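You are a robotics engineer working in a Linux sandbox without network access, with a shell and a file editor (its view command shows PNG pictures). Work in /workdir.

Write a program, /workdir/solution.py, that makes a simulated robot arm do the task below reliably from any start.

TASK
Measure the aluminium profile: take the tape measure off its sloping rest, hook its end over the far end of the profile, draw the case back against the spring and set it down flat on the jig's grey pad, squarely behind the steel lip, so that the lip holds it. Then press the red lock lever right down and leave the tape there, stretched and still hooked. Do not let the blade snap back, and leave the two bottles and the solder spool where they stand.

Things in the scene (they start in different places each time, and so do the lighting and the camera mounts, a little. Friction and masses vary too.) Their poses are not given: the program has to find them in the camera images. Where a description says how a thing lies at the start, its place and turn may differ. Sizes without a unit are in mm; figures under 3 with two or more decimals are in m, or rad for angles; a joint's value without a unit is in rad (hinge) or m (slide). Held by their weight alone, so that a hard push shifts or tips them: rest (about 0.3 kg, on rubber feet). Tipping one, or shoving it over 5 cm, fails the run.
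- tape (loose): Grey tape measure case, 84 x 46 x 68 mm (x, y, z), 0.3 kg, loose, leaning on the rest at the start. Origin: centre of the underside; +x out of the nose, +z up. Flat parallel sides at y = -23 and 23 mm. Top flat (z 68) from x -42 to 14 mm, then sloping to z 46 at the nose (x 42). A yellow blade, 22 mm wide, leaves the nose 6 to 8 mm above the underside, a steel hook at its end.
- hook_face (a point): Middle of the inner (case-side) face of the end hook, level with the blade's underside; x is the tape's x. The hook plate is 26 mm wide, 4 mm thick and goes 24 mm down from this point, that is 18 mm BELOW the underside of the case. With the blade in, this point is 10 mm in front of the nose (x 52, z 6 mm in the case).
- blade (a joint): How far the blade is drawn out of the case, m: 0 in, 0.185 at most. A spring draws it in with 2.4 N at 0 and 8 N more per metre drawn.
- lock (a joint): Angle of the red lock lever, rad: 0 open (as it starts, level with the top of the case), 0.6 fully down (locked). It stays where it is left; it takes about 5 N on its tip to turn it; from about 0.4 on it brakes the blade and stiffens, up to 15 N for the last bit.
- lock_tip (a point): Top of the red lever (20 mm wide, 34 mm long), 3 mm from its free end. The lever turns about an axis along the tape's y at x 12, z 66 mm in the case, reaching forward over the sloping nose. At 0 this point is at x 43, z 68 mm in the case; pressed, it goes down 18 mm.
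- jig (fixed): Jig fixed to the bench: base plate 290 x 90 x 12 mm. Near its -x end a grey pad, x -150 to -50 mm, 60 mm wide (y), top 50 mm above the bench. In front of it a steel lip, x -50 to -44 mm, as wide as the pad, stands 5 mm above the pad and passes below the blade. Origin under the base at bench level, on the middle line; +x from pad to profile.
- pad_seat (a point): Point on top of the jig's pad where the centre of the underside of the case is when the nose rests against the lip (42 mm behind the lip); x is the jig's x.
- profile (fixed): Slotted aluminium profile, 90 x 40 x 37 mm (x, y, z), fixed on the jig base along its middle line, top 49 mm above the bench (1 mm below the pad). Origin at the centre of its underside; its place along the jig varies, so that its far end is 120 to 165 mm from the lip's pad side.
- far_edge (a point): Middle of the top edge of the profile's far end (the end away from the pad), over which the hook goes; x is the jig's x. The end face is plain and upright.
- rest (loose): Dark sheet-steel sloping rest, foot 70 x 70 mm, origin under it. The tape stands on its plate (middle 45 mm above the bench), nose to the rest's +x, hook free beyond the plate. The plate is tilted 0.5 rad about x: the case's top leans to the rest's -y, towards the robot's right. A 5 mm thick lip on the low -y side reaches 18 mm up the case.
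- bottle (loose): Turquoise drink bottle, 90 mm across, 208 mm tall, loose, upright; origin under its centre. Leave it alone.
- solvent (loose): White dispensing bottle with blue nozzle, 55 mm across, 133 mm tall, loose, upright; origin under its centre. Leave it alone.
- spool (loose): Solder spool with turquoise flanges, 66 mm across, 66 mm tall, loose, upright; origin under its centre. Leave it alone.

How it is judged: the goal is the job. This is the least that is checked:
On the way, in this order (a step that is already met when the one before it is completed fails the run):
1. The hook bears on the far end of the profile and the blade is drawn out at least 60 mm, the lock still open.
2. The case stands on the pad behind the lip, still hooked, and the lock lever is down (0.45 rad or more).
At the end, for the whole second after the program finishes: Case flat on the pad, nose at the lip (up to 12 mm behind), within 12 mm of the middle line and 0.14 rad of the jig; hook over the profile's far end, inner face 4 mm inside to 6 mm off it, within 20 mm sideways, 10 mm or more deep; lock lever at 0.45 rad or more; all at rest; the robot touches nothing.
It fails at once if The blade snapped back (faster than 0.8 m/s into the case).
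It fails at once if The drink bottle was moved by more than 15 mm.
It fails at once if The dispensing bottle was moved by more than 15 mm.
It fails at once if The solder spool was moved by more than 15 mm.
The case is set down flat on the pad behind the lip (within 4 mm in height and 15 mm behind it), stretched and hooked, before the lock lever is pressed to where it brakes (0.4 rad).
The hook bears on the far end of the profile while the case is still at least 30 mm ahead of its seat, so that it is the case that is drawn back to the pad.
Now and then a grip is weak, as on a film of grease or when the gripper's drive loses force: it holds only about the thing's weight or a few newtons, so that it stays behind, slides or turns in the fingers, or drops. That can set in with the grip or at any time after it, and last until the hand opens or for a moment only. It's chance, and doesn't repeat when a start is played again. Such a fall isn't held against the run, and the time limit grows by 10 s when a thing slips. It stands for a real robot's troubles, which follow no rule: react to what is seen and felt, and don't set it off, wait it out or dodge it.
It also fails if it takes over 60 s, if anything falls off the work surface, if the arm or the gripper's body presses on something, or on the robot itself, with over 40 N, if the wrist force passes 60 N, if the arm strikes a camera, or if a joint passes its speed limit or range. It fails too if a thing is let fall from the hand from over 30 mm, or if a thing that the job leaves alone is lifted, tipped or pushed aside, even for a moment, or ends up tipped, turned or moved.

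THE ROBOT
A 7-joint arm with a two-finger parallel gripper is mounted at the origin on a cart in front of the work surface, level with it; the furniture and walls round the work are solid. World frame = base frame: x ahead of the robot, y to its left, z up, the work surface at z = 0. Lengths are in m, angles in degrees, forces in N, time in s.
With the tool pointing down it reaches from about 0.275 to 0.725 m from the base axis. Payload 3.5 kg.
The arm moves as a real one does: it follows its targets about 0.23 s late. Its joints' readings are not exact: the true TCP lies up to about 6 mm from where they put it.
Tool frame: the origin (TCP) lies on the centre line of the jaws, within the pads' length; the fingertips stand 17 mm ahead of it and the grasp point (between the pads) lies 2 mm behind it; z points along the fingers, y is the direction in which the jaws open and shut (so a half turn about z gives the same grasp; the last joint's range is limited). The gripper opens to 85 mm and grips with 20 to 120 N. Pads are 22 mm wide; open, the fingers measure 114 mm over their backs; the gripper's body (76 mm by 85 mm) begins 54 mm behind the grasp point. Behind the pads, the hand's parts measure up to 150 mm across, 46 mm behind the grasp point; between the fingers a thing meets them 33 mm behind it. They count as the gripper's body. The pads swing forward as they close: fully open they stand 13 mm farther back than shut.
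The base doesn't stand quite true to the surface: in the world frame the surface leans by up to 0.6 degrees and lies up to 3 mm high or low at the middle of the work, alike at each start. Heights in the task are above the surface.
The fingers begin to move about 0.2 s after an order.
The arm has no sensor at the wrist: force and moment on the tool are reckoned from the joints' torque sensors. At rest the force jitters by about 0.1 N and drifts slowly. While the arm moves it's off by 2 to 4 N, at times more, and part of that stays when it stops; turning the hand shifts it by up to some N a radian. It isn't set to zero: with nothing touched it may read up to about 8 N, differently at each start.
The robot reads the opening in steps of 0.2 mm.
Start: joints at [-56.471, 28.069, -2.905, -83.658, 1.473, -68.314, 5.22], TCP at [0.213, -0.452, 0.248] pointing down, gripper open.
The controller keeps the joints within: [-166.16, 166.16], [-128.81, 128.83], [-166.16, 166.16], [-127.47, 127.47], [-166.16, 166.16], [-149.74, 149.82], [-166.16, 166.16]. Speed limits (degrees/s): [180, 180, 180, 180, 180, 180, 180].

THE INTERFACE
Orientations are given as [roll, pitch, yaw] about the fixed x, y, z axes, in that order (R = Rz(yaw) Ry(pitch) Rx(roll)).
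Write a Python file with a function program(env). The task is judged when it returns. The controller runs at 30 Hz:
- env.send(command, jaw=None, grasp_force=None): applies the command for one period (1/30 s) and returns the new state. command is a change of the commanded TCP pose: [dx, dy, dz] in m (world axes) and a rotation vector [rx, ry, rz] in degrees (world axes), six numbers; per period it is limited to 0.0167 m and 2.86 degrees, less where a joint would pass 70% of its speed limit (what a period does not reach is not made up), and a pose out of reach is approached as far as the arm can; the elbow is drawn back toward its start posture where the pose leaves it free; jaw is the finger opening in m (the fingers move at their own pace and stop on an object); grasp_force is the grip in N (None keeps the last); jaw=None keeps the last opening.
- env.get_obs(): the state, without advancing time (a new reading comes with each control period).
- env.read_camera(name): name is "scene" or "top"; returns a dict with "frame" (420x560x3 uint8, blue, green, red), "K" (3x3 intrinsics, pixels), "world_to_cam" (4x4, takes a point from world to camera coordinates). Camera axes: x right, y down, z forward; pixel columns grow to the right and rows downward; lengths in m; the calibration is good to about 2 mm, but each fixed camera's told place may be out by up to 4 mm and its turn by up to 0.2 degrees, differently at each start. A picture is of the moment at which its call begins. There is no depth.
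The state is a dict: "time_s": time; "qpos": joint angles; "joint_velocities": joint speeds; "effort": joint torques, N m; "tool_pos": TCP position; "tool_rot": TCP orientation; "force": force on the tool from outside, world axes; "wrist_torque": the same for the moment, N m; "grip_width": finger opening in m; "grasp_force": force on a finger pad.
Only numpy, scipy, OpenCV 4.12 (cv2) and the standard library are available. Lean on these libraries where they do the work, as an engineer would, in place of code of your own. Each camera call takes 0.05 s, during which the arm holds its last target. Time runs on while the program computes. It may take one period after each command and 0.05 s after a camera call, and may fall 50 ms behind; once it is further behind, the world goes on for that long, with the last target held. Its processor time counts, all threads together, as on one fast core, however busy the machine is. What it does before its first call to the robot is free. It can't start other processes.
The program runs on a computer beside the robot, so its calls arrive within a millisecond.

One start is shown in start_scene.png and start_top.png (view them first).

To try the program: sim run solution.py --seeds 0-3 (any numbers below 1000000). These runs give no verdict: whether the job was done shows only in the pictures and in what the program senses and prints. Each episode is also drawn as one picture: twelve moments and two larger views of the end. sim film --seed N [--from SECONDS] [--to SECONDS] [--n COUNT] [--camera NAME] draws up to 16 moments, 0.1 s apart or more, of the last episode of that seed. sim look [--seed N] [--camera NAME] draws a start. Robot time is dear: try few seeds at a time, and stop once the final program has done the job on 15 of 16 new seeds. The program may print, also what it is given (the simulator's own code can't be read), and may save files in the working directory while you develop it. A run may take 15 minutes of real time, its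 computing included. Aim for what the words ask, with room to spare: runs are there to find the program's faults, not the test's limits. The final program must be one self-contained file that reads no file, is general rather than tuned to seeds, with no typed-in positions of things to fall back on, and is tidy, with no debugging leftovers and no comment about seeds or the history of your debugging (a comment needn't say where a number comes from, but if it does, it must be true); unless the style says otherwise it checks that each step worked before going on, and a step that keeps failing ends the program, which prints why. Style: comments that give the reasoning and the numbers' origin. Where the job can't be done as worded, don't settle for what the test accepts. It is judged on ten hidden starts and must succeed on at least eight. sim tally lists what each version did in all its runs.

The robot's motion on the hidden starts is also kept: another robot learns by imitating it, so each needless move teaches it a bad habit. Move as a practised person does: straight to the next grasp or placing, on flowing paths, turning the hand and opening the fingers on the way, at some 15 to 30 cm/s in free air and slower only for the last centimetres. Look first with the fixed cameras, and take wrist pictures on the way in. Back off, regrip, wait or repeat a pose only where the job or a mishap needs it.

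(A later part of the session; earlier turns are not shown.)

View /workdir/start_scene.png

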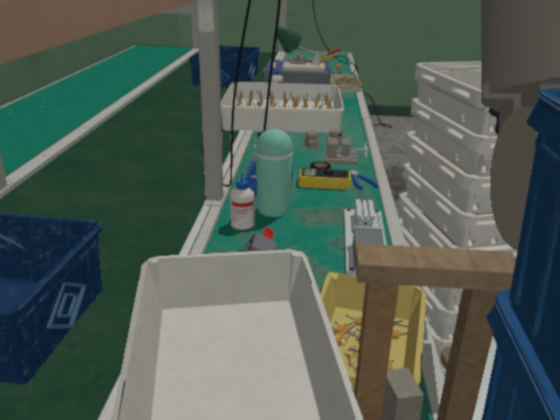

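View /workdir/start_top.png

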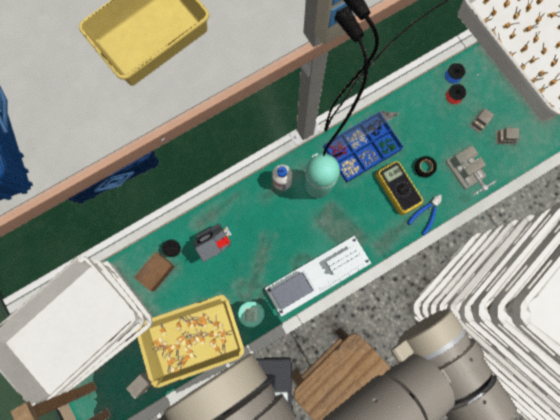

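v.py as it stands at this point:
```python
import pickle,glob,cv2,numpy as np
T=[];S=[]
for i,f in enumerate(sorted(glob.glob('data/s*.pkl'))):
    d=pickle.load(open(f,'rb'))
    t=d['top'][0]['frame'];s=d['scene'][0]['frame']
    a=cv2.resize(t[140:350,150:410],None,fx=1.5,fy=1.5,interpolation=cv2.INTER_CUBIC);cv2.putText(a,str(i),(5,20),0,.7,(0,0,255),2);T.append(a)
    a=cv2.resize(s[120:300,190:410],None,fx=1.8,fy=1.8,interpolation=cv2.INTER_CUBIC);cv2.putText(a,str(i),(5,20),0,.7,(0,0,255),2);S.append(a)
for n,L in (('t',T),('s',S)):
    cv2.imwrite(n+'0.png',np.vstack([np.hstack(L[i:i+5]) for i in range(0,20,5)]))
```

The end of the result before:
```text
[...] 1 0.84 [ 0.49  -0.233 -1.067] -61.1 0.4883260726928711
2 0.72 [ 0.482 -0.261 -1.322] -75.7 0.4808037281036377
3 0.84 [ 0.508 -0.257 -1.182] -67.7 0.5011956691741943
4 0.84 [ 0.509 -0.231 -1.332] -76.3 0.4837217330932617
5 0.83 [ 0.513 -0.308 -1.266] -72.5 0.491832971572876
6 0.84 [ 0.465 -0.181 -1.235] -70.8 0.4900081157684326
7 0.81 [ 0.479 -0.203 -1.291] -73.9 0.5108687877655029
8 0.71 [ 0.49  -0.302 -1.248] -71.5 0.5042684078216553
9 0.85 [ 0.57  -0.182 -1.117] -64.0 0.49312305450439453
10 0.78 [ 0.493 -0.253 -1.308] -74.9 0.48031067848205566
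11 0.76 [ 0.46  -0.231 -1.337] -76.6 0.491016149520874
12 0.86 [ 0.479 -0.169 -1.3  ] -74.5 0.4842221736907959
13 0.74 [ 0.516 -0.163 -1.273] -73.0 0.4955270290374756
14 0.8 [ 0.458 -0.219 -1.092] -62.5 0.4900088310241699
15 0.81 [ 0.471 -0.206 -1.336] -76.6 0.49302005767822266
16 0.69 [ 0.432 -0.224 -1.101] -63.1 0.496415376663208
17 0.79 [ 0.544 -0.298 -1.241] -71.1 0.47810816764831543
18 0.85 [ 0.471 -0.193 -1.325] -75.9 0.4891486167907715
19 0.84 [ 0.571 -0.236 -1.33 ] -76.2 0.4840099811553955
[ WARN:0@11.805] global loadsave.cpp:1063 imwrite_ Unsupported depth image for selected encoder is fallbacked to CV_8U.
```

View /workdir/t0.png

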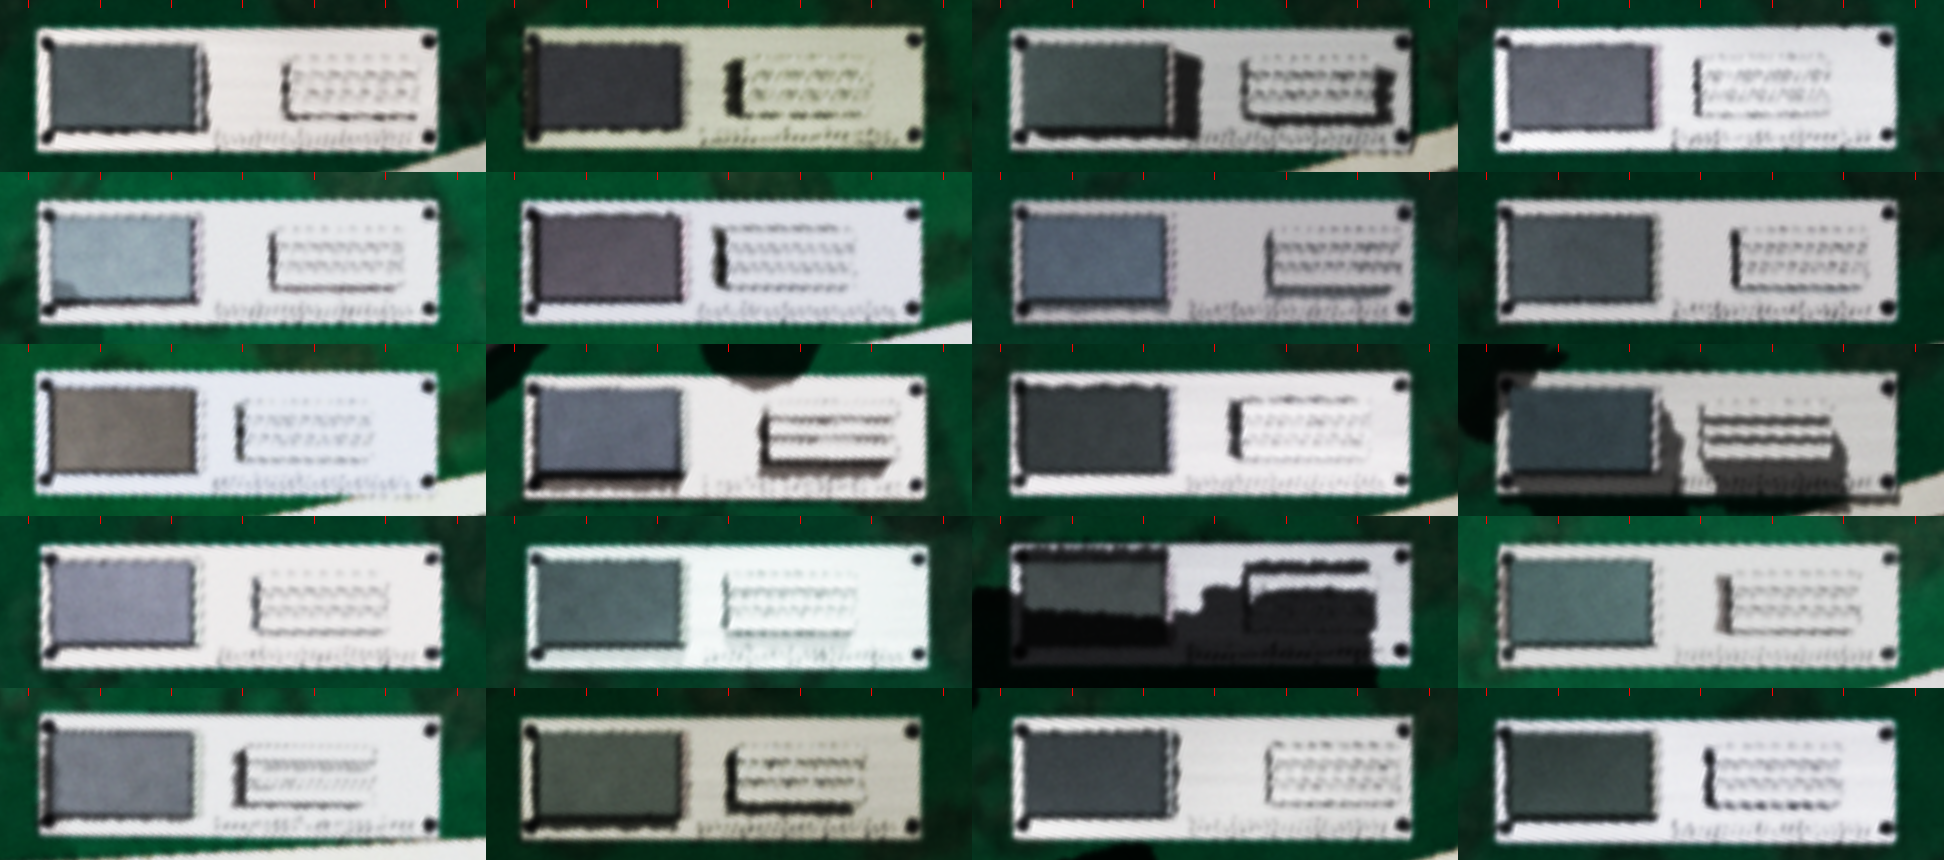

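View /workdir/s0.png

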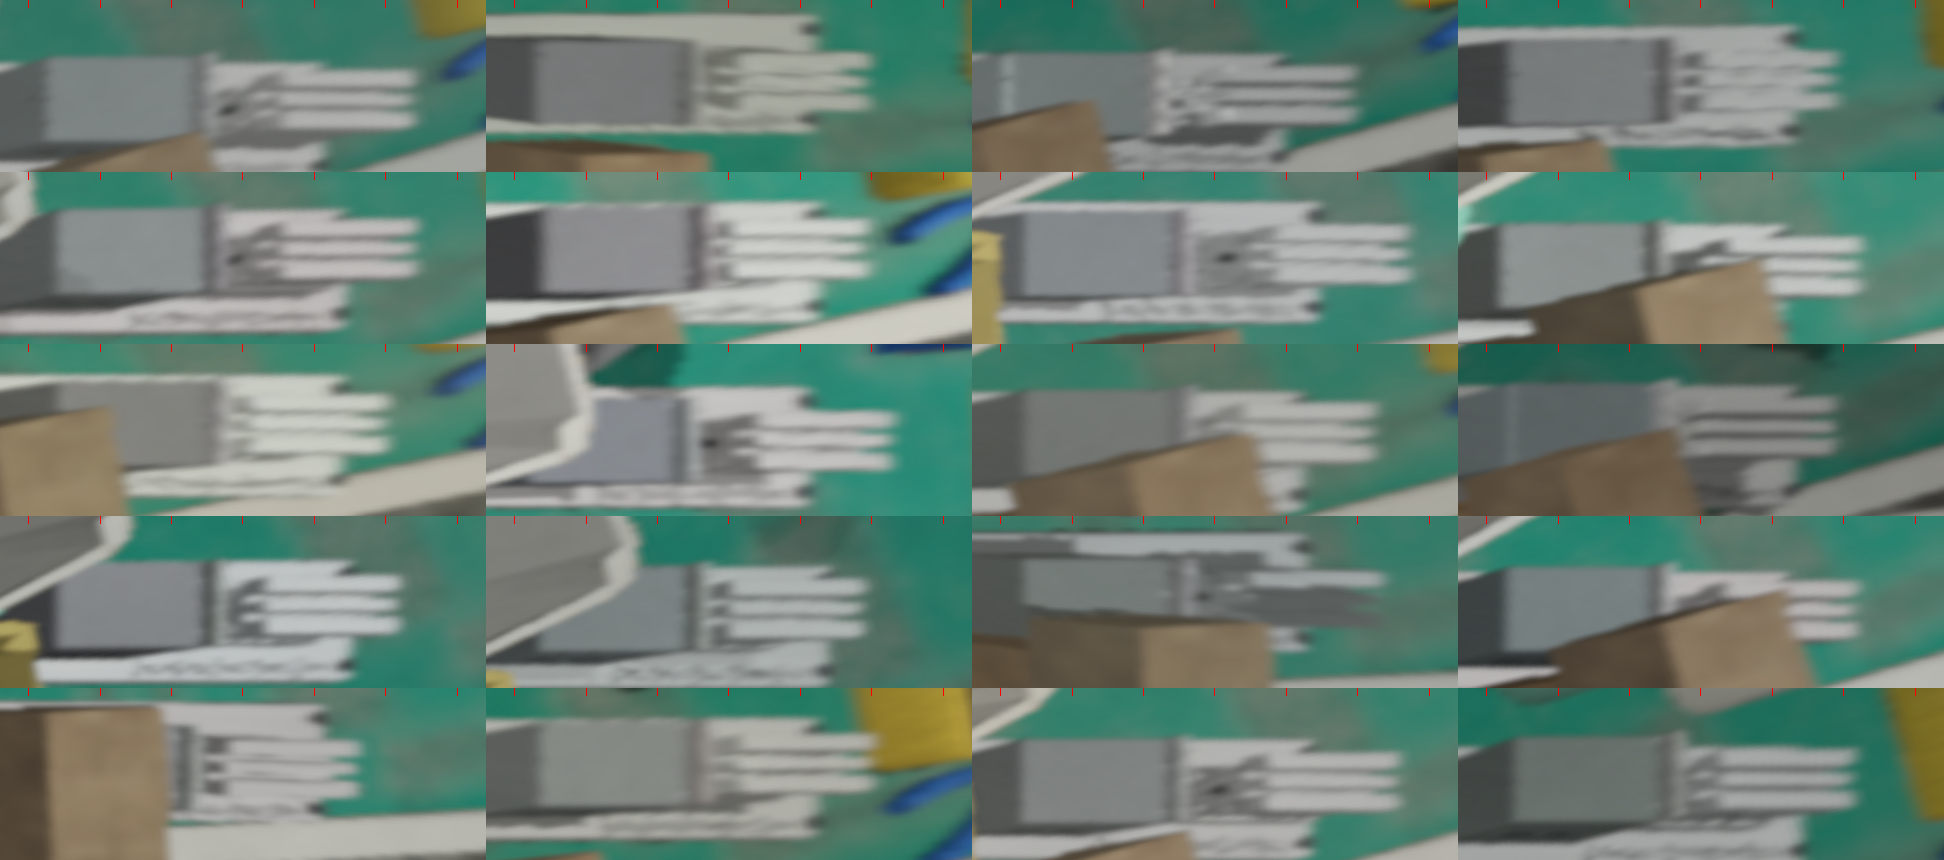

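```bash
cd /workdir; cat > vision.py <<'E'
import cv2
import numpy as np
from scipy.optimize import least_squares
from scipy.spatial import ConvexHull
from scipy.spatial.transform import Rotation

MM = 1e-3
X, Y, Z = np.eye(3)


class Abort(Exception):
    """The job cannot go on; the message says why."""


# ---------------------------------------------------------------- geometry

def pose(xyz=(0, 0, 0), roll=0.0, pitch=0.0, yaw=0.0):
    T = np.eye(4)
    T[:3, :3] = Rotation.from_euler("xyz", [roll, pitch, yaw]).as_matrix()
    T[:3, 3] = xyz
    return T


def apply(T, points):
    return np.asarray(points) @ T[:3, :3].T + T[:3, 3]


def shifted(T, offset):
    """T moved by an offset given in world axes."""
    out = T.copy()
    out[:3, 3] += offset
    return out


def heading(T):
    return np.arctan2(T[1, 0], T[0, 0])


inv = np.linalg.inv


class Solid:
    """Convex prism: an (x, z) outline in mm, extruded over y = +-half_width."""

    def __init__(self, outline, half_width, step=4.0):
        n = len(outline)
        self.corners = MM * np.array([(x, y, z) for y in (-half_width, half_width) for x, z in outline])
        self.planes = np.unique(ConvexHull(self.corners).equations.round(9), axis=0)
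        pairs = [(s + i, s + (i + 1) % n) for s in (0, n) for i in range(n)] + [(i, i + n) for i in range(n)]
        points, tangents = [], []
        for i, j in pairs:
            edge = self.corners[j] - self.corners[i]
            count = int(np.linalg.norm(edge) / (step * MM))
            for k in range(1, count):
                points.append(self.corners[i] + edge * k / count)
                tangents.append(edge / np.linalg.norm(edge))
        self.points, self.tangents = np.array(points), np.array(tangents)

    def hides(self, points, eye):
        """Which of the points have this solid between them and the eye."""
        gap = points @ self.planes[:, :3].T + self.planes[:, 3] + 0.2 * MM
        rate = (eye - points) @ self.planes[:, :3].T
        t = -gap / np.where(np.abs(rate) < 1e-12, 1e-12, rate)
        enter = np.where(rate <= -1e-12, t, 0).max(1)
        leave = np.where(rate > -1e-12, t, 1).min(1)
        return np.maximum(enter, 0) < leave


def box(x0, x1, half_width, z0, z1, step=4.0):
    return Solid([(x0, z0), (x1, z0), (x1, z1), (x0, z1)], half_width, step)


CASE = Solid([(-42, 0), (42, 0), (42, 46), (14, 68), (-42, 68)], 23)
LEVER = box(12, 46, 10, 67.5, 68.5, step=2.0)
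HOOK = box(52, 56, 13, -18, 8)
PLATE = box(-160, 130, 45, 0, 12, step=6.0)
PAD = box(-150, -50, 30, 12, 50)
LIP = box(-50, -44, 30, 12, 55)
LEVER_MID = np.array([29, 0, 68]) * MM


class View:
    """One picture with its calibration."""

    def __init__(self, shot, nudge=(0, 0)):
        self.image = shot["frame"].astype(np.float32)
        self.K = np.array(shot["K"], float)
        self.K[:2, 2] += nudge
        self.from_world = np.array(shot["world_to_cam"], float)
        self.eye = inv(self.from_world)[:3, 3]

    def project(self, points):
        q = apply(self.from_world, points) @ self.K.T
        return q[..., :2] / q[..., 2:]

    def ray(self, pixel):
        d = self.from_world[:3, :3].T @ inv(self.K) @ [pixel[0], pixel[1], 1]
        return d / np.linalg.norm(d)

    def at_height(self, pixel, z):
        d = self.ray(pixel)
        return self.eye + d * (z - self.eye[2]) / d[2]

    def sample(self, pixels):
        pixels = np.asarray(pixels, np.float32)
        return cv2.remap(self.image, pixels[..., 0], pixels[..., 1], cv2.INTER_CUBIC,
                         borderMode=cv2.BORDER_REPLICATE)

    def patch(self, T, xs, ys, z):
        """The picture resampled on the plane at height z of frame T: rows are ys, columns xs."""
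        gx, gy = np.meshgrid(xs, ys)
        return self.sample(self.project(apply(T, np.stack([gx, gy, np.full_like(gx, z)], -1))))


def matness(bgr):
    """1 on the green mat, in light or shade, 0 on grey and white things."""
    return np.clip(4 * (bgr[..., 1] - bgr[..., 2]) / (bgr[..., 1] + bgr[..., 2] + 10), 0, 1)


def redness(bgr):
    return (bgr[..., 2] - np.maximum(bgr[..., 0], bgr[..., 1])) / (bgr[..., 2] + 20)


def find_edges(view, T, solids, reach, blockers=()):
    """For the visible edge points of a model at T, the nearest strong picture edge across each."""
    points = np.vstack([s.points for s in solids])
    tangents = np.vstack([s.tangents for s in solids])
    seen = np.ones(len(points), bool)
    for solid, where in [(s, T) for s in solids] + list(blockers):
        back = inv(where)
        seen &= ~solid.hides(apply(back @ T, points), apply(back, view.eye))
    points, tangents = points[seen], tangents[seen]
    if not len(points):
        return points, np.zeros((0, 2)), np.zeros((0, 2)), np.zeros(0)
    pixels = view.project(apply(T, points))
    along = view.project(apply(T, points + MM * tangents)) - pixels
    along /= np.linalg.norm(along, axis=1, keepdims=True) + 1e-9
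    normals = along[:, ::-1] * [1, -1]
    offsets = np.arange(-reach - 1, reach + 1.01, 0.25)
    line = pixels[:, None] + offsets[:, None] * normals[:, None]
    colours = sum(view.sample(line + k * along[:, None]) for k in (-1, 0, 1)) / 3
    slope = np.linalg.norm(colours[:, 6:] - colours[:, :-6], axis=2)
    offsets = offsets[3:-3]
    peaks = np.where((slope[:, 1:-1] >= slope[:, 2:]) & (slope[:, 1:-1] >= slope[:, :-2]), slope[:, 1:-1], 0)
    best = np.argmax(np.sqrt(peaks) * np.exp(-0.5 * (offsets[1:-1] / reach) ** 2), axis=1)
    weights = np.clip((peaks[np.arange(len(best)), best] - 6) / 30, 0, 1)
    return points, pixels + offsets[1:-1][best, None] * normals, normals, weights


def fit_edges(views, solids, place, spread, reaches=(4, 3, 2, 1.5), blockers=()):
    """Fit the pose place(p) to the pictures' edges, p being about 0 +- spread.

    Returns the pose and the share of the visible edge that the pictures confirm.
    """
    spread = np.array(spread, float)
    p = np.zeros(len(spread))
    for reach in reaches:
        found = [find_edges(v, place(p * spread), solids, reach, blockers) for v in views]

        def misses(q):
            T = place(q * spread)
            return np.concatenate([((v.project(apply(T, pts)) - pix) * nrm).sum(1)
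                                   for v, (pts, pix, nrm, _) in zip(views, found)])

        weights = np.concatenate([f[3] for f in found])
        start = misses(p)
        slopes = np.stack([(misses(p + 0.01 * e) - start) / 0.01 for e in np.eye(len(p))], 1)
        step = np.zeros(len(p))
        for _ in range(6):
            w = weights / (1 + ((start + slopes @ step) / (0.3 * reach)) ** 2) ** 2
            step = -np.linalg.solve(slopes.T @ (w[:, None] * slopes) + np.eye(len(p)), slopes.T @ (w * start) + p)
        p = p + step
    support = np.sum(weights * (np.abs(misses(p)) < 0.7)) / max(len(weights), 1)
    return place(p * spread), support


def find_jig(top):
    """The plate is a 290 x 90 mm patch that is not green, with the mat all round it."""
    cell = 0.01
    xs, ys = np.arange(0.15, 0.85, cell), np.arange(-0.7, 0.7, cell)
    mat = matness(top.patch(np.eye(4), xs, ys, 12 * MM))
    gx, gy = np.meshgrid(*[np.arange(-17, 18) * cell] * 2)
    best = (-1.0,)
    for yaw in np.radians(np.arange(0, 180, 4)):
        u, v = np.abs(gx * np.cos(yaw) + gy * np.sin(yaw)), np.abs(gy * np.cos(yaw) - gx * np.sin(yaw))
        inside = np.clip((0.145 - u) / cell + 0.5, 0, 1) * np.clip((0.045 - v) / cell + 0.5, 0, 1)
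        rim = ((u < 0.165) & (v < 0.065)) * (1 - inside)
        _, score, _, (i, j) = cv2.minMaxLoc(cv2.filter2D(mat, -1, rim / rim.sum() - inside / inside.sum()))
        best = max(best, (score, xs[i], ys[j], yaw))
    score, x, y, yaw = best
    if score < 0.4:
        raise Abort("the jig is not to be seen")
    spread = [0.01, 0.01, 0.05]
    middle = pose([15 * MM, 0, 0])
    plate, _ = fit_edges([top], [PLATE], lambda p: pose([x + p[0], y + p[1], 0], yaw=yaw + p[2]) @ middle, spread)
    fits = []
    for T in (plate, plate @ inv(middle) @ pose(yaw=np.pi) @ middle):
        fits.append(fit_edges([top], [PLATE, PAD], lambda p: T @ pose([p[0], p[1], 0], yaw=p[2]), spread, (2, 1.5)))
    print('   jig',round(score,2),[round(f[1],2) for f in fits])
    return max(fits, key=lambda f: f[1])[0]


def register(scene, jig):
    """Pixel shift that makes the scene camera agree with the top camera at the jig."""
    right, down = scene.from_world[:2, :3]
    fits = [fit_edges([scene], [PLATE, PAD, LIP], lambda p: shifted(jig, (a + p[0]) * right + (b + p[1]) * down),
                      [0.006, 0.006], (3, 2, 1.5)) for a in (-4 * MM, 4 * MM) for b in (-4 * MM, 4 * MM)]
    seen = max(fits, key=lambda f: f[1])[0]
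    print('   reg',[round(f[1],2) for f in fits])
    return scene.project(seen[:3, 3]) - scene.project(jig[:3, 3])


def find_far_end(top, scene, jig):
    xs = np.arange(-50, 150) * MM
    ys = np.arange(-18, 19, 2) * MM
    s = scene.patch(jig, xs, ys, 49 * MM).mean(0)
    t = top.patch(jig, xs, ys, 49 * MM).mean((0,2))
    ends = np.arange(112, 174)
    step = np.array([np.linalg.norm(s[e-5:e].mean(0) - s[e+1:e+6].mean(0)) for e in ends])
    near = np.array([t[e-90+2:e-90+6].mean() - t[e-90-4:e-90].mean() for e in ends])
    return xs[ends[step.argmax()]], xs[ends[near.argmax()]], step.max(), near.max()


def red_blobs(view):
    red = redness(view.image)
    count, labels, stats, centres = cv2.connectedComponentsWithStats((red > 0.45).astype(np.uint8))
    return [(centres[i], stats[i, cv2.CC_STAT_AREA]) for i in range(1, count) if stats[i, cv2.CC_STAT_AREA] >= 6]
E
cat > tv.py <<'E'
import pickle,glob,time
from vision import *
def draw(v,T,solids,a,o,k,col=(0,255,255),bl=()):
    pts=find_edges(v,T,solids,2,bl)[0]
    for p in v.project(apply(T,pts)): cv2.circle(a,tuple(np.round(((p-o+.5)*k-.5)*8).astype(int)),5,col,-1,cv2.LINE_AA,3)
def crop(v,P,w,h,k):
    o=np.round(v.project(P)-[w/2,h/2]).astype(int)
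    a=cv2.getRectSubPix(v.image,(w,h),(o[0]+(w-1)/2,o[1]+(h-1)/2))
    return np.clip(cv2.resize(a,None,fx=k,fy=k,interpolation=cv2.INTER_CUBIC),0,255).astype('u1'),o
if __name__=='__main__':
  L=[]
  for i,fn in enumerate(sorted(glob.glob('data/s*.pkl'))):
    d=pickle.load(open(fn,'rb'));top=View(d['top'][0]);sc=View(d['scene'][0])
    t=time.process_time();J=find_jig(top);n=register(sc,J);sc=View(d['scene'][0],n)
    print(i,J[:2,3].round(4),np.degrees(heading(J)).round(1),n.round(1),np.round(find_far_end(top,sc,J),3),round(time.process_time()-t,2))
    bl=red_blobs(top);print('   ',[(c.round(),a) for c,a in bl])
    c=max(bl,key=lambda b:b[1])[0]
    fits=[]
    for yaw in np.radians(np.arange(-100,40,15)):
        R=pose(roll=.5,yaw=yaw);m=apply(R,LEVER_MID);P=top.at_height(c,m[2]+.045)
        fits.append(fit_edges([top],[CASE,LEVER],lambda p:pose(P+[p[0],p[1],0],roll=.5,yaw=yaw+p[2])@pose(-LEVER_MID),[.003,.003,.2],(3,2,1.5)))
    T0,s=max(fits,key=lambda f:f[1])
    T,s2=fit_edges([top,sc],[CASE,LEVER],lambda p:shifted(T0,p[:3])@pose(roll=p[3],pitch=p[4],yaw=p[5]),[.005]*3+[.05]*3,(3,2,1.5))
    print('    tape',T0[:3,3].round(4),np.degrees(heading(T0)).round(1),round(s,2),'|',((T-T0)[:3,3]*1e3).round(1),Rotation.from_matrix(T[:3,:3]).as_euler('xyz',degrees=True).round(1),round(s2,2))
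    r=[]
    for v in(top,sc):
        a,o=crop(v,apply(T,[0,0,.03]),60,60,4);draw(v,T0,[CASE,LEVER,HOOK],a,o,4);r.append(a)
    L.append(np.hstack(r))
  cv2.imwrite('t0.png',np.vstack([np.hstack(L[i:i+4]) for i in range(0,20,4)]))
E
OMP_NUM_THREADS=1 python3 tv.py
```

View /workdir/t0.png

```text
   jig 0.72 [np.float32(0.66), np.float32(0.9)]
   reg [np.float32(0.23), np.float32(0.24), np.float32(0.47), np.float32(0.49)]
0 [ 0.5081 -0.2853] -77.1 [3.2 1. ] [ 0.111  0.107 44.568 42.917] 0.33
    [(array([468.,  98.]), np.int32(82)), (array([231., 229.]), np.int32(104))]
    tape [0.58   0.0494 0.045 ] -60.2 0.75 | [-1.2 -1.8  1.1] [ 28.2  -0.4 -61.5] 0.55
   jig 0.82 [np.float32(0.69), np.float32(0.98)]
   reg [np.float32(0.71), np.float32(0.72), np.float32(0.28), np.float32(0.35)]
1 [ 0.4981 -0.248 ] -61.0 [-1.   1.3] [9.1000e-02 8.2000e-02 4.0859e+01 9.4903e+01] 0.32
    [(array([457.,  83.]), np.int32(83)), (array([263., 195.]), np.int32(88))]
    tape [ 0.6061 -0.0549  0.045 ] -14.9 0.76 | [-1.7 -0.2  1.6] [ 28.1   1.4 -15. ] 0.57
   jig 0.68 [np.float32(0.58), np.float32(0.8)]
   reg [np.float32(0.17), np.float32(0.26), np.float32(0.33), np.float32(0.44)]
2 [ 0.4859 -0.2757] -75.9 [1.7 1.6] [9.3000e-02 6.3000e-02 3.7761e+01 8.4232e+01] 0.33
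    [(array([457.,  87.]), np.int32(81)), (array([232., 228.]), np.int32(100))]
    tape [0.5496 0.0417 0.045 ] -35.2 0.8 | [-0.9 -1.5 -3.5] [ 26.5   0.1 -35.4] 0.63
   jig 0.82 [np.float32(0.63), np.float32(0.96)]
   reg [np.float32(0.7), np.float32(0.7), np.float32(0.24), np.float32(0.29)]
3 [ 0.5143 -0.2708] -67.3 [-1.6  0.3] [ 0.084  0.075 39.122 51.825] 0.32
    [(array([462.,  89.]), np.int32(77)), (array([264., 192.]), np.int32(82))]
    tape [ 0.6316 -0.0485  0.045 ] -18.7 0.75 | [-1.1  0.2  0.9] [ 28.7   1.  -18.5] 0.61
   jig 0.82 [np.float32(0.59), np.float32(0.89)]
   reg [np.float32(0.59), np.float32(0.48), np.float32(0.22), np.float32(0.24)]
4 [ 0.5124 -0.2461] -76.2 [-1.8 -1.3] [ 0.101  0.098 46.42  50.664] 0.32
    [(array([455.,  97.]), np.int32(76)), (array([250., 202.]), np.int32(90))]
    tape [ 0.6245 -0.0264  0.045 ] -12.5 0.82 | [-0.5 -0.4 -0.8] [ 28.1   0.4 -12.5] 0.61
   jig 0.76 [np.float32(0.67), np.float32(0.86)]
   reg [np.float32(0.61), np.float32(0.54), np.float32(0.34), np.float32(0.28)]
5 [ 0.5175 -0.3235] -72.6 [-2.8 -1.1] [7.8000e-02 7.2000e-02 4.2902e+01 9.2672e+01] 0.32
    [(array([456.,  95.]), np.int32(78)), (array([255., 238.]), np.int32(91))]
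    tape [ 0.5518 -0.0283  0.045 ] -66.1 0.79 | [-0.5 -1.   0.4] [ 28.3  -0.1 -66.7] 0.71
   jig 0.78 [np.float32(0.64), np.float32(0.8)]
   reg [np.float32(0.62), np.float32(0.63), np.float32(0.29), np.float32(0.29)]
6 [ 0.4704 -0.1956] -70.9 [-1.3 -0.4] [ 0.12   0.115 38.6   43.409] 0.33
    [(array([461.,  94.]), np.int32(70)), (array([267., 205.]), np.int32(77))]
    tape [ 0.5881 -0.0664  0.045 ] -13.7 0.75 | [-0.8  0.4  1. ] [ 29.    0.8 -13.5] 0.56
   jig 0.79 [np.float32(0.61), np.float32(0.93)]
   reg [np.float32(0.12), np.float32(0.25), np.float32(0.25), np.float32(0.29)]
7 [ 0.4832 -0.2177] -73.9 [1.8 1.5] [ 0.106  0.102 43.296 72.771] 0.32
    [(array([452.,  86.]), np.int32(82)), (array([239., 216.]), np.int32(98))]
    tape [ 0.571  -0.0038  0.045 ] -30.2 0.77 | [-0.8 -0.7  0.3] [ 27.2   1.3 -31.5] 0.61
   jig 0.69 [np.float32(0.59), np.float32(0.89)]
   reg [np.float32(0.46), np.float32(0.36), np.float32(0.21), np.float32(0.16)]
8 [ 0.4944 -0.3169] -71.6 [-1.9 -1.2] [ 0.081  0.075 45.012 58.89 ] 0.32
    [(array([453.,  94.]), np.int32(77)), (array([276., 233.]), np.int32(90))]
    tape [ 0.5503 -0.0827  0.045 ] -43.6 0.73 | [-1.6 -0.3  1.6] [ 26.8   1.8 -46.1] 0.71
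   jig 0.84 [np.float32(0.65), np.float32(0.84)]
   reg [np.float32(0.25), np.float32(0.16), np.float32(0.55), np.float32(0.59)]
9 [ 0.5774 -0.1959] -64.0 [2.9 1.2] [ 0.108  0.102 50.427 66.501] 0.31
    [(array([467.,  97.]), np.int32(77)), (array([244., 215.]), np.int32(84))]
    tape [0.5832 0.0233 0.045 ] -30.2 0.76 | [-2.  -2.2  0.4] [ 26.1   0.6 -30.6] 0.63
   jig 0.74 [np.float32(0.61), np.float32(0.84)]
   reg [np.float32(0.37), np.float32(0.31), np.float32(0.3), np.float32(0.39)]
10 [ 0.4971 -0.2673] -75.0 [ 0.7 -0.1] [ 0.097  0.093 40.074 84.147] 0.31
    [(array([447.,  91.]), np.int32(77)), (array([243., 221.]), np.int32(82))]
    tape [ 0.5603 -0.0122  0.045 ] -22.6 0.79 | [-0.3  0.3  1.3] [ 28.2   1.2 -23.9] 0.56
   jig 0.71 [np.float32(0.61), np.float32(0.85)]
   reg [np.float32(0.3), np.float32(0.26), np.float32(0.31), np.float32(0.12)]
11 [ 0.4634 -0.2453] -76.7 [-0.8 -1.4] [ 0.073  0.062 36.871 26.238] 0.33
    [(array([465., 103.]), np.int32(78)), (array([249., 236.]), np.int32(88))]
    tape [ 0.5395 -0.0062  0.045 ] -28.3 0.59 | [ 0.2 -0.8 -1.6] [ 27.4   0.3 -29.2] 0.52
   jig 0.82 [np.float32(0.59), np.float32(0.88)]
   reg [np.float32(0.51), np.float32(0.4), np.float32(0.47), np.float32(0.43)]
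12 [ 0.4832 -0.1833] -74.5 [ 1. -1.] [ 0.09   0.087 55.944 40.241] 0.32
    [(array([460., 102.]), np.int32(75)), (array([245., 220.]), np.int32(88))]
    tape [ 0.5754 -0.0014  0.045 ] -39.3 0.76 | [ 0.6 -1.6  1.2] [ 28.3  -1.5 -39. ] 0.65
   jig 0.7 [np.float32(0.59), np.float32(0.86)]
   reg [np.float32(0.19), np.float32(0.31), np.float32(0.36), np.float32(0.38)]
13 [ 0.5209 -0.178 ] -72.9 [1.9 0.7] [ 0.083  0.075 47.171 27.005] 0.33
    [(array([465.,  82.]), np.int32(75)), (array([270., 177.]), np.int32(85))]
    tape [ 0.6576 -0.0621  0.045 ] -14.1 0.77 | [-1.2  0.6  2.6] [ 29.    1.  -14.5] 0.62
   jig 0.8 [np.float32(0.67), np.float32(0.89)]
   reg [np.float32(0.42), np.float32(0.42), np.float32(0.24), np.float32(0.24)]
14 [ 0.4646 -0.2322] -62.4 [-0.7 -2.3] [ 0.092  0.099 15.67  43.856] 0.33
    [(array([460.,  95.]), np.int32(83)), (array([266., 252.]), np.int32(100))]
    tape [ 0.506  -0.0461  0.045 ] -37.4 0.84 | [ 1.  -0.9 -2.7] [ 27.9  -1.  -38.1] 0.64
   jig 0.74 [np.float32(0.59), np.float32(0.85)]
   reg [np.float32(0.14), np.float32(0.24), np.float32(0.27), np.float32(0.33)]
15 [ 0.4747 -0.2209] -76.6 [1.9 0.9] [ 0.099  0.096 39.15  58.27 ] 0.34
    [(array([465.,  91.]), np.int32(80)), (array([227., 207.]), np.int32(85))]
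    tape [0.589  0.0517 0.045 ] -11.7 0.85 | [-1.1 -3.3  0.4] [ 25.9   0.  -11.5] 0.6
   jig 0.6 [np.float32(0.59), np.float32(0.77)]
   reg [np.float32(0.3), np.float32(0.34), np.float32(0.19), np.float32(0.18)]
16 [ 0.439  -0.2383] -63.4 [-2.2  2.3] [ 0.08   0.077 50.348 71.943] 0.33
    [(array([462.,  93.]), np.int32(78)), (array([268., 239.]), np.int32(91))]
    tape [ 0.519  -0.0532  0.045 ] -40.8 0.82 | [-0.5 -2.8 -0.7] [ 26.6  -1.3 -40.8] 0.73
   jig 0.75 [np.float32(0.67), np.float32(0.83)]
   reg [np.float32(0.59), np.float32(0.18), np.float32(0.31), np.float32(0.26)]
17 [ 0.5497 -0.3122] -71.1 [-2.9 -1.4] [8.0000e-02 7.9000e-02 4.2593e+01 8.5781e+01] 0.33
    [(array([462.,  84.]), np.int32(74)), (array([270., 197.]), np.int32(84))]
    tape [ 0.6097 -0.0631  0.045 ] -21.1 0.69 | [0.2 1.1 2.5] [ 29.9   0.1 -21.1] 0.59
   jig 0.8 [np.float32(0.62), np.float32(0.95)]
   reg [np.float32(0.18), np.float32(0.22), np.float32(0.36), np.float32(0.47)]
18 [ 0.4752 -0.2081] -76.0 [2.1 0.5] [ 0.117  0.115 38.376 30.775] 0.33
    [(array([462.,  94.]), np.int32(78)), (array([284., 203.]), np.int32(77))]
    tape [ 0.8813 -0.6104  0.045 ] 36.6 0.24 | [ 1.   0.4 -1.9] [28.3 -0.1 36.8] 0.13
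   jig 0.79 [np.float32(0.62), np.float32(0.83)]
   reg [np.float32(0.29), np.float32(0.17), np.float32(0.51), np.float32(0.51)]
19 [ 0.5745 -0.2509] -76.3 [ 2.1 -0.6] [ 0.089  0.084 48.15  77.489] 0.33
    [(array([455.,  94.]), np.int32(74)), (array([228., 203.]), np.int32(76))]
    tape [0.6141 0.0456 0.045 ] -14.7 0.82 | [-0.9 -1.7  0.6] [ 27.4  -0.2 -14. ] 0.6
```

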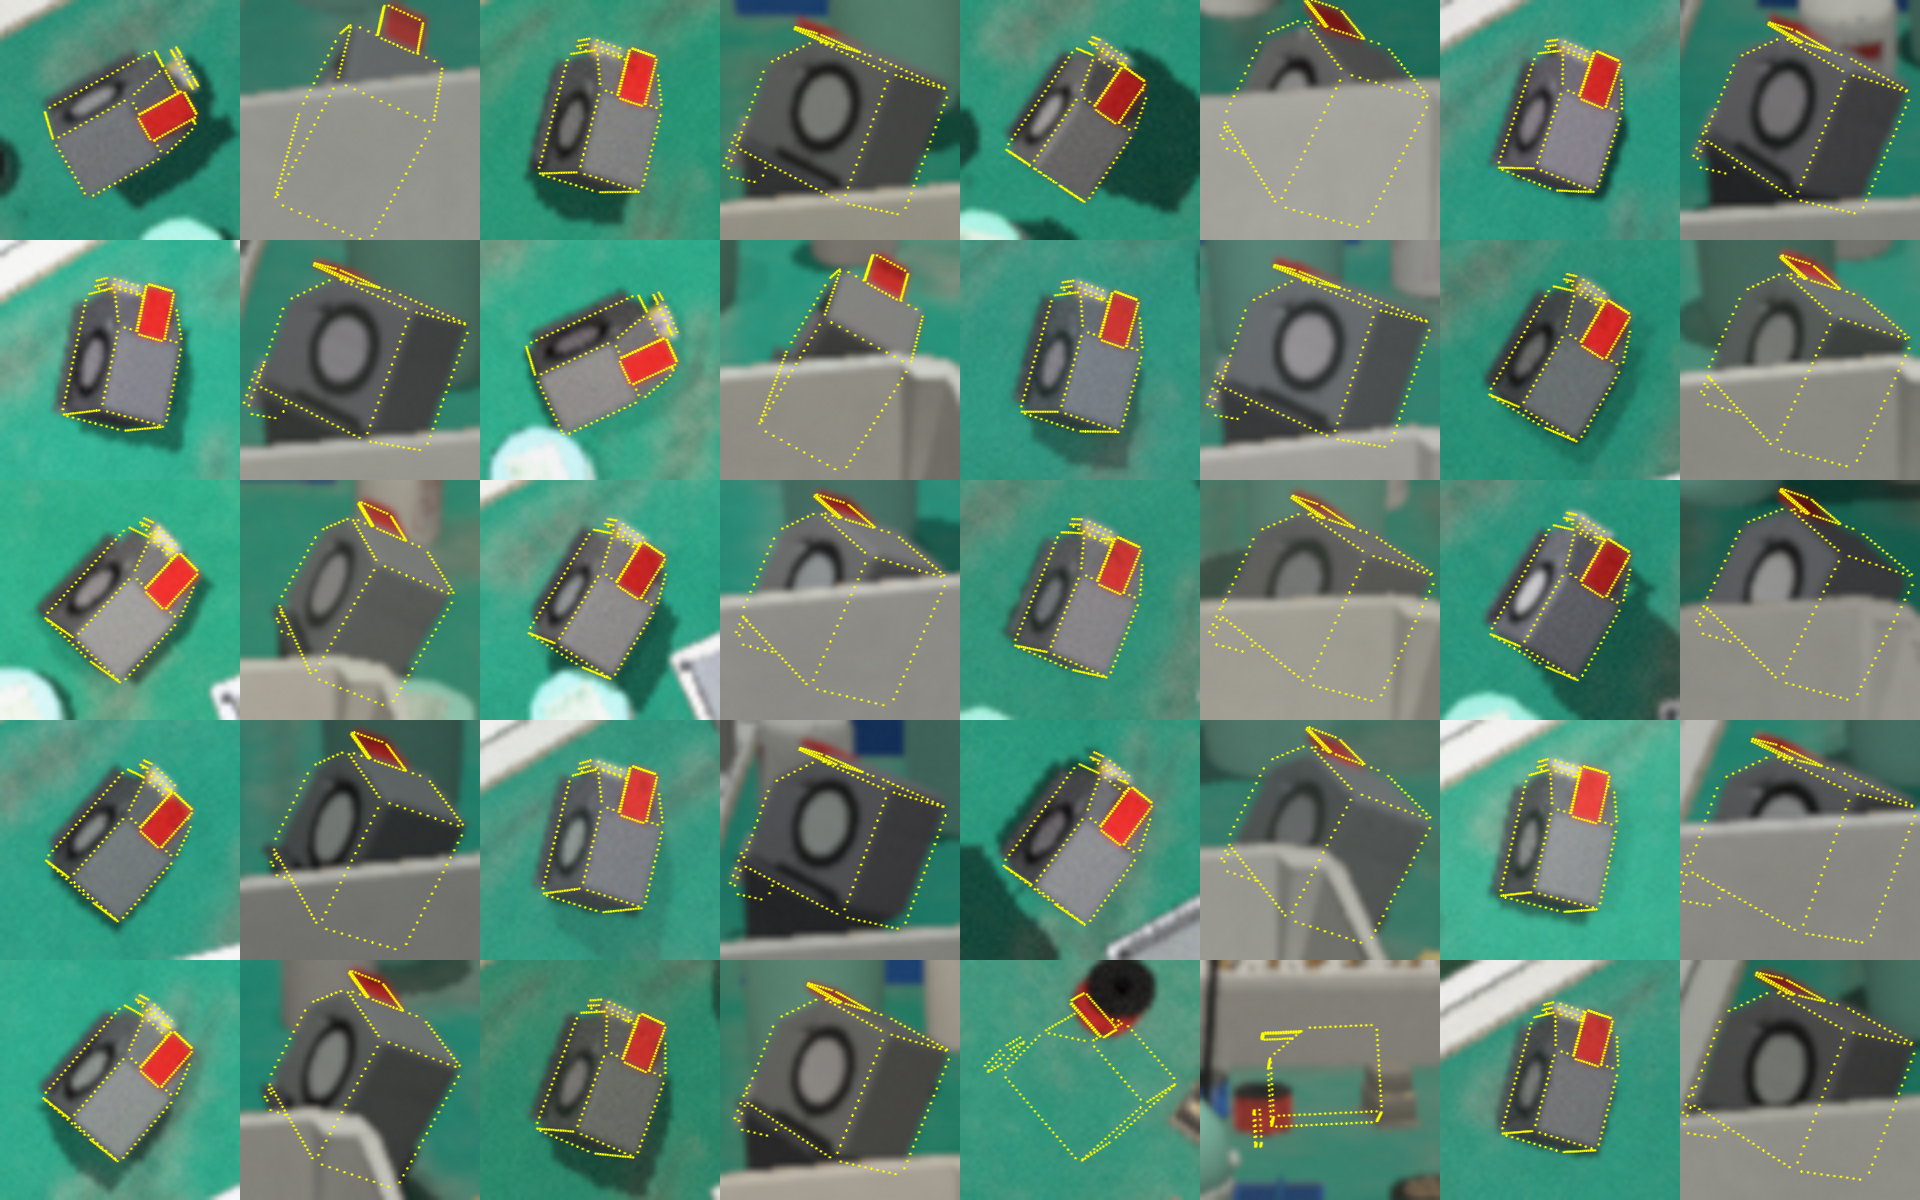

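```bash
cd /workdir; mkdir -p logs; cat > rec.py <<'E'

# ---- development recorder
import pickle as _pk, traceback as _tb
class _Rec:
    def __init__(s,env): s.e=env; s.log=[]; s.shots=[]; s.key=None
    def get_obs(s): return s.e.get_obs()
    def send(s,c,jaw=None,grasp_force=None):
        o=s.e.send(c,jaw=jaw,grasp_force=grasp_force); s.log.append((np.array(c),jaw,o)); return o
    def read_camera(s,n):
        o=s.e.get_obs(); c=s.e.read_camera(n); s.shots.append((n,o,c))
        if s.key is None: s.key='%05d'%(int(abs(c['world_to_cam'][0,3])*1e7)%100000); print('KEY',s.key)
        return c
_program=program
def program(env):
    r=_Rec(env)
    try: _program(r)
    except Exception: print(_tb.format_exc())
    _pk.dump((r.log,r.shots),open('logs/k%s.pkl'%r.key,'wb'))
E
cat > go.sh <<'E'
#!/bin/bash
# go.sh seeds files...
s=$1; shift; cat "$@" rec.py > dev.py; sim run dev.py --seeds $s > g.log; cat g.log
python3 - <<'P'
import re,os
t=open('g.log').read()
for s,k in re.findall(r'seed (\d+):.*?KEY (\d+)',t,re.S):
    if os.path.exists('logs/k%s.pkl'%k): os.rename('logs/k%s.pkl'%k,'logs/s%d.pkl'%int(s))
P
E
chmod +x go.sh
cat > x1.py <<'E'

DT=1/30
def tool(o): return pose(o['tool_pos'],*np.radians(o['tool_rot']))
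def rv(A,B): return Rotation.from_matrix(B[:3,:3]@A[:3,:3].T).as_rotvec()
class Arm:
    def __init__(s,env): s.env=env; s.o=env.get_obs(); s.cmd=tool(s.o); s.jaw=None
    def step(s,T):
        s.o=s.env.send(np.r_[T[:3,3]-s.cmd[:3,3],np.degrees(rv(s.cmd,T))],jaw=s.jaw,grasp_force=60); s.cmd=T
    def wait(s,t):
        for _ in range(int(t/DT)): s.step(s.cmd)
    def go(s,*legs):
        A=s.cmd;segs=[];t=0;P=A
        for T,d,ov in legs:
            segs.append((t-ov,d,T[:3,3]-P[:3,3],rv(P,T)));t+=d-ov;P=T
        for k in range(1,int(t/DT)+2):
            T=A.copy()
            for t0,d,dp,dr in segs:
                u=np.clip((k*DT-t0)/d,0,1);u=u*u*(3-2*u)
                T[:3,3]+=u*dp;T[:3,:3]=Rotation.from_rotvec(u*dr).as_matrix()@T[:3,:3]
            s.step(T)
    def rep(s,n):
        print(n,round(s.o['time_s'],2),'err',((tool(s.o)-s.cmd)[:3,3]*1e3).round(1),np.degrees(rv(s.cmd,tool(s.o))).round(2),s.o['force'].round(1),s.o['grip_width'],s.o['qpos'].round())
        s.env.read_camera('top');s.env.read_camera('scene')
    def touch(s,d,v,F,mx):
        f=[]
        for k in range(int(mx/v/DT)):
            s.step(shifted(s.cmd,d*v*DT));f.append(-s.o['force']@d)
            if k>10 and f[-1]-np.median(f[:10])>F:return True
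def program(env):
    top=View(env.read_camera('top'));sh=env.read_camera('scene')
    J=find_jig(top);sc=View(sh,register(View(sh),J));far=find_far_end(top,sc,J)[0]-.003
    c=min(red_blobs(top),key=lambda b:b[0][0])[0];fits=[]
    for yaw in np.radians(np.arange(-100,40,15)):
        R=pose(roll=.5,yaw=yaw);m=apply(R,LEVER_MID);P=top.at_height(c,m[2]+.045)
        fits.append(fit_edges([top],[CASE,LEVER],lambda p:pose(P+[p[0],p[1],0],roll=.5,yaw=yaw+p[2])@pose(-LEVER_MID),[.003,.003,.2],(3,2,1.5)))
    T0=max(fits,key=lambda f:f[1])[0]
    a=Arm(env);a.jaw=.072
    G=pose([-.002,0,.046],pitch=-.35)@pose(roll=np.pi)
    pre=T0@pose([0,0,.07])@G
    a.go((pre,2.2,0),(T0@G,1.0,.3));a.wait(.5);a.rep('at')
    a.jaw=0.0;a.wait(1);a.rep('closed')
    H=J@pose([far+.012-.052,0,.060])
    a.go((T0@pose([0,0,.04])@G,.7,0),(shifted(H,[0,0,.04])@G,1.8,.3));a.wait(.5);a.rep('above')
    a.go((H@G,.7,0))
    print(a.touch(-Z,.015,8,.03));a.rep('touch');a.wait(.5);a.rep('touch2')
    print('z',(inv(J)@tool(a.o)@inv(G))[:3,3])
    z=(inv(J)@tool(a.o)@inv(G))[2,3]-.049+(a.cmd-tool(a.o))[2,3]*0
    a.go((J@pose([far+.012-.052,0,.053+z])@G,.3,0),(J@pose([far-.02-.052,0,.054+z])@G,.8,.1));a.rep('hooked')
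    a.go((J@pose([-.102,0,.061+z],pitch=.05)@G,1.5,0));a.wait(.4);a.rep('back')
    a.go((J@pose([-.102,0,.057+z],pitch=.0)@G,.4,0))
    print(a.touch(-Z,.015,6,.02));a.wait(.3);a.rep('down')
    print('z',(inv(J)@tool(a.o)@inv(G))[:3,3])
    a.go((shifted(a.cmd,[0,0,.001]),.2,0))
    print(a.touch(J[:3,0],.015,8,.025));a.wait(.3);a.rep('lip')
    S=tool(a.o)@inv(G);print('z',(inv(J)@S)[:3,3])
    a.jaw=.07;a.wait(.6);a.rep('open')
    a.go((S@pose([0,0,.055])@G,.7,0));a.jaw=0
    P=lambda z:S@pose([.034,0,z],pitch=-.35)@pose(roll=np.pi)@pose([.011,0,-.017])
    a.go((P(.078),.8,0));a.wait(.4);a.rep('over')
    print(a.touch(-Z,.02,24,.04));a.wait(.3);a.rep('pressed');print((inv(S)@tool(a.o)@pose([-.011,0,.017]))[:3,3])
    a.go((P(.12),.7,0));a.wait(.3);a.rep('end')
E
./go.sh 0 vision.py x1.py
```

```text
seed 0: stopped at 16.51 s: the force at the wrist passed 60 N (16.51 s, 0.28 s of it while the program computed)
  peaks (forces smoothed over 0.04 s; joint_speed as a share of its limit): {'wrist_N': 60.68, 'joint_speed': 0.46}
  printed:
    KEY 24224
       jig 0.72 [np.float32(0.65), np.float32(0.88)]
       reg [np.float32(0.22), np.float32(0.23), np.float32(0.47), np.float32(0.49)]
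    at 3.81 err [ 0.5 -3.   2.6] [-0.26 -0.15 -0.25] [ 0.9  3.8 -5.7] 0.072044 [  32.   46.  -20. -112.   23.    7.   65.]
    closed 4.91 err [ 0.5 -3.5  2.3] [-0.31 -0.15 -0.3 ] [-5.2  4.3  3.5] 0.045484 [  32.   46.  -20. -112.   24.    7.   64.]
    above 7.74 err [ 0.4 -2.2  1. ] [-0.35  0.04 -0.02] [  5.1   4.  -13.9] 0.045484 [ -9.  50. -20. -79.  -3. -42.  59.]
    True
    touch 9.64 err [ 1.1 -3.8  6.9] [-0.49 -0.15 -0.08] [ 1.9  4.3 -0.3] 0.045484 [-10.  53. -17. -83.  -7. -35.  63.]
    touch2 10.24 err [ 2.6 -5.9  6.6] [-0.78 -0.35 -0.04] [-1.2  9.3 25.4] 0.045484 [-10.  53. -17. -83.  -7. -34.  63.]
    z [0.07495542 0.00134817 0.05067967]
    hooked 11.38 err [ 1.6 -8.1  2.2] [-0.42 -0.   -0.01] [  2.8  -0.8 -13.6] 0.045484 [ -7.  51. -17. -86.  -8. -34.  66.]
    back 13.41 err [ 0.1 -3.9  2.4] [-0.37 -0.09 -0.23] [  5.1  -1.8 -12.4] 0.045484 [  9.  45. -20. -97.  -5. -34.  76.]
    True
    down 15.18 err [ 1.7 -4.4  6. ] [-0.59 -0.28 -0.13] [-4.4  5.  25.2] 0.045484 [ 13.  48. -23. -99.  -6. -29.  81.]
    z [-0.09684725  0.00076713  0.05070149]
    True
seed 0 drawn, picture: /workdir/pics/film_23_0.png
1 run
```

View /workdir/pics/film_23_0.png

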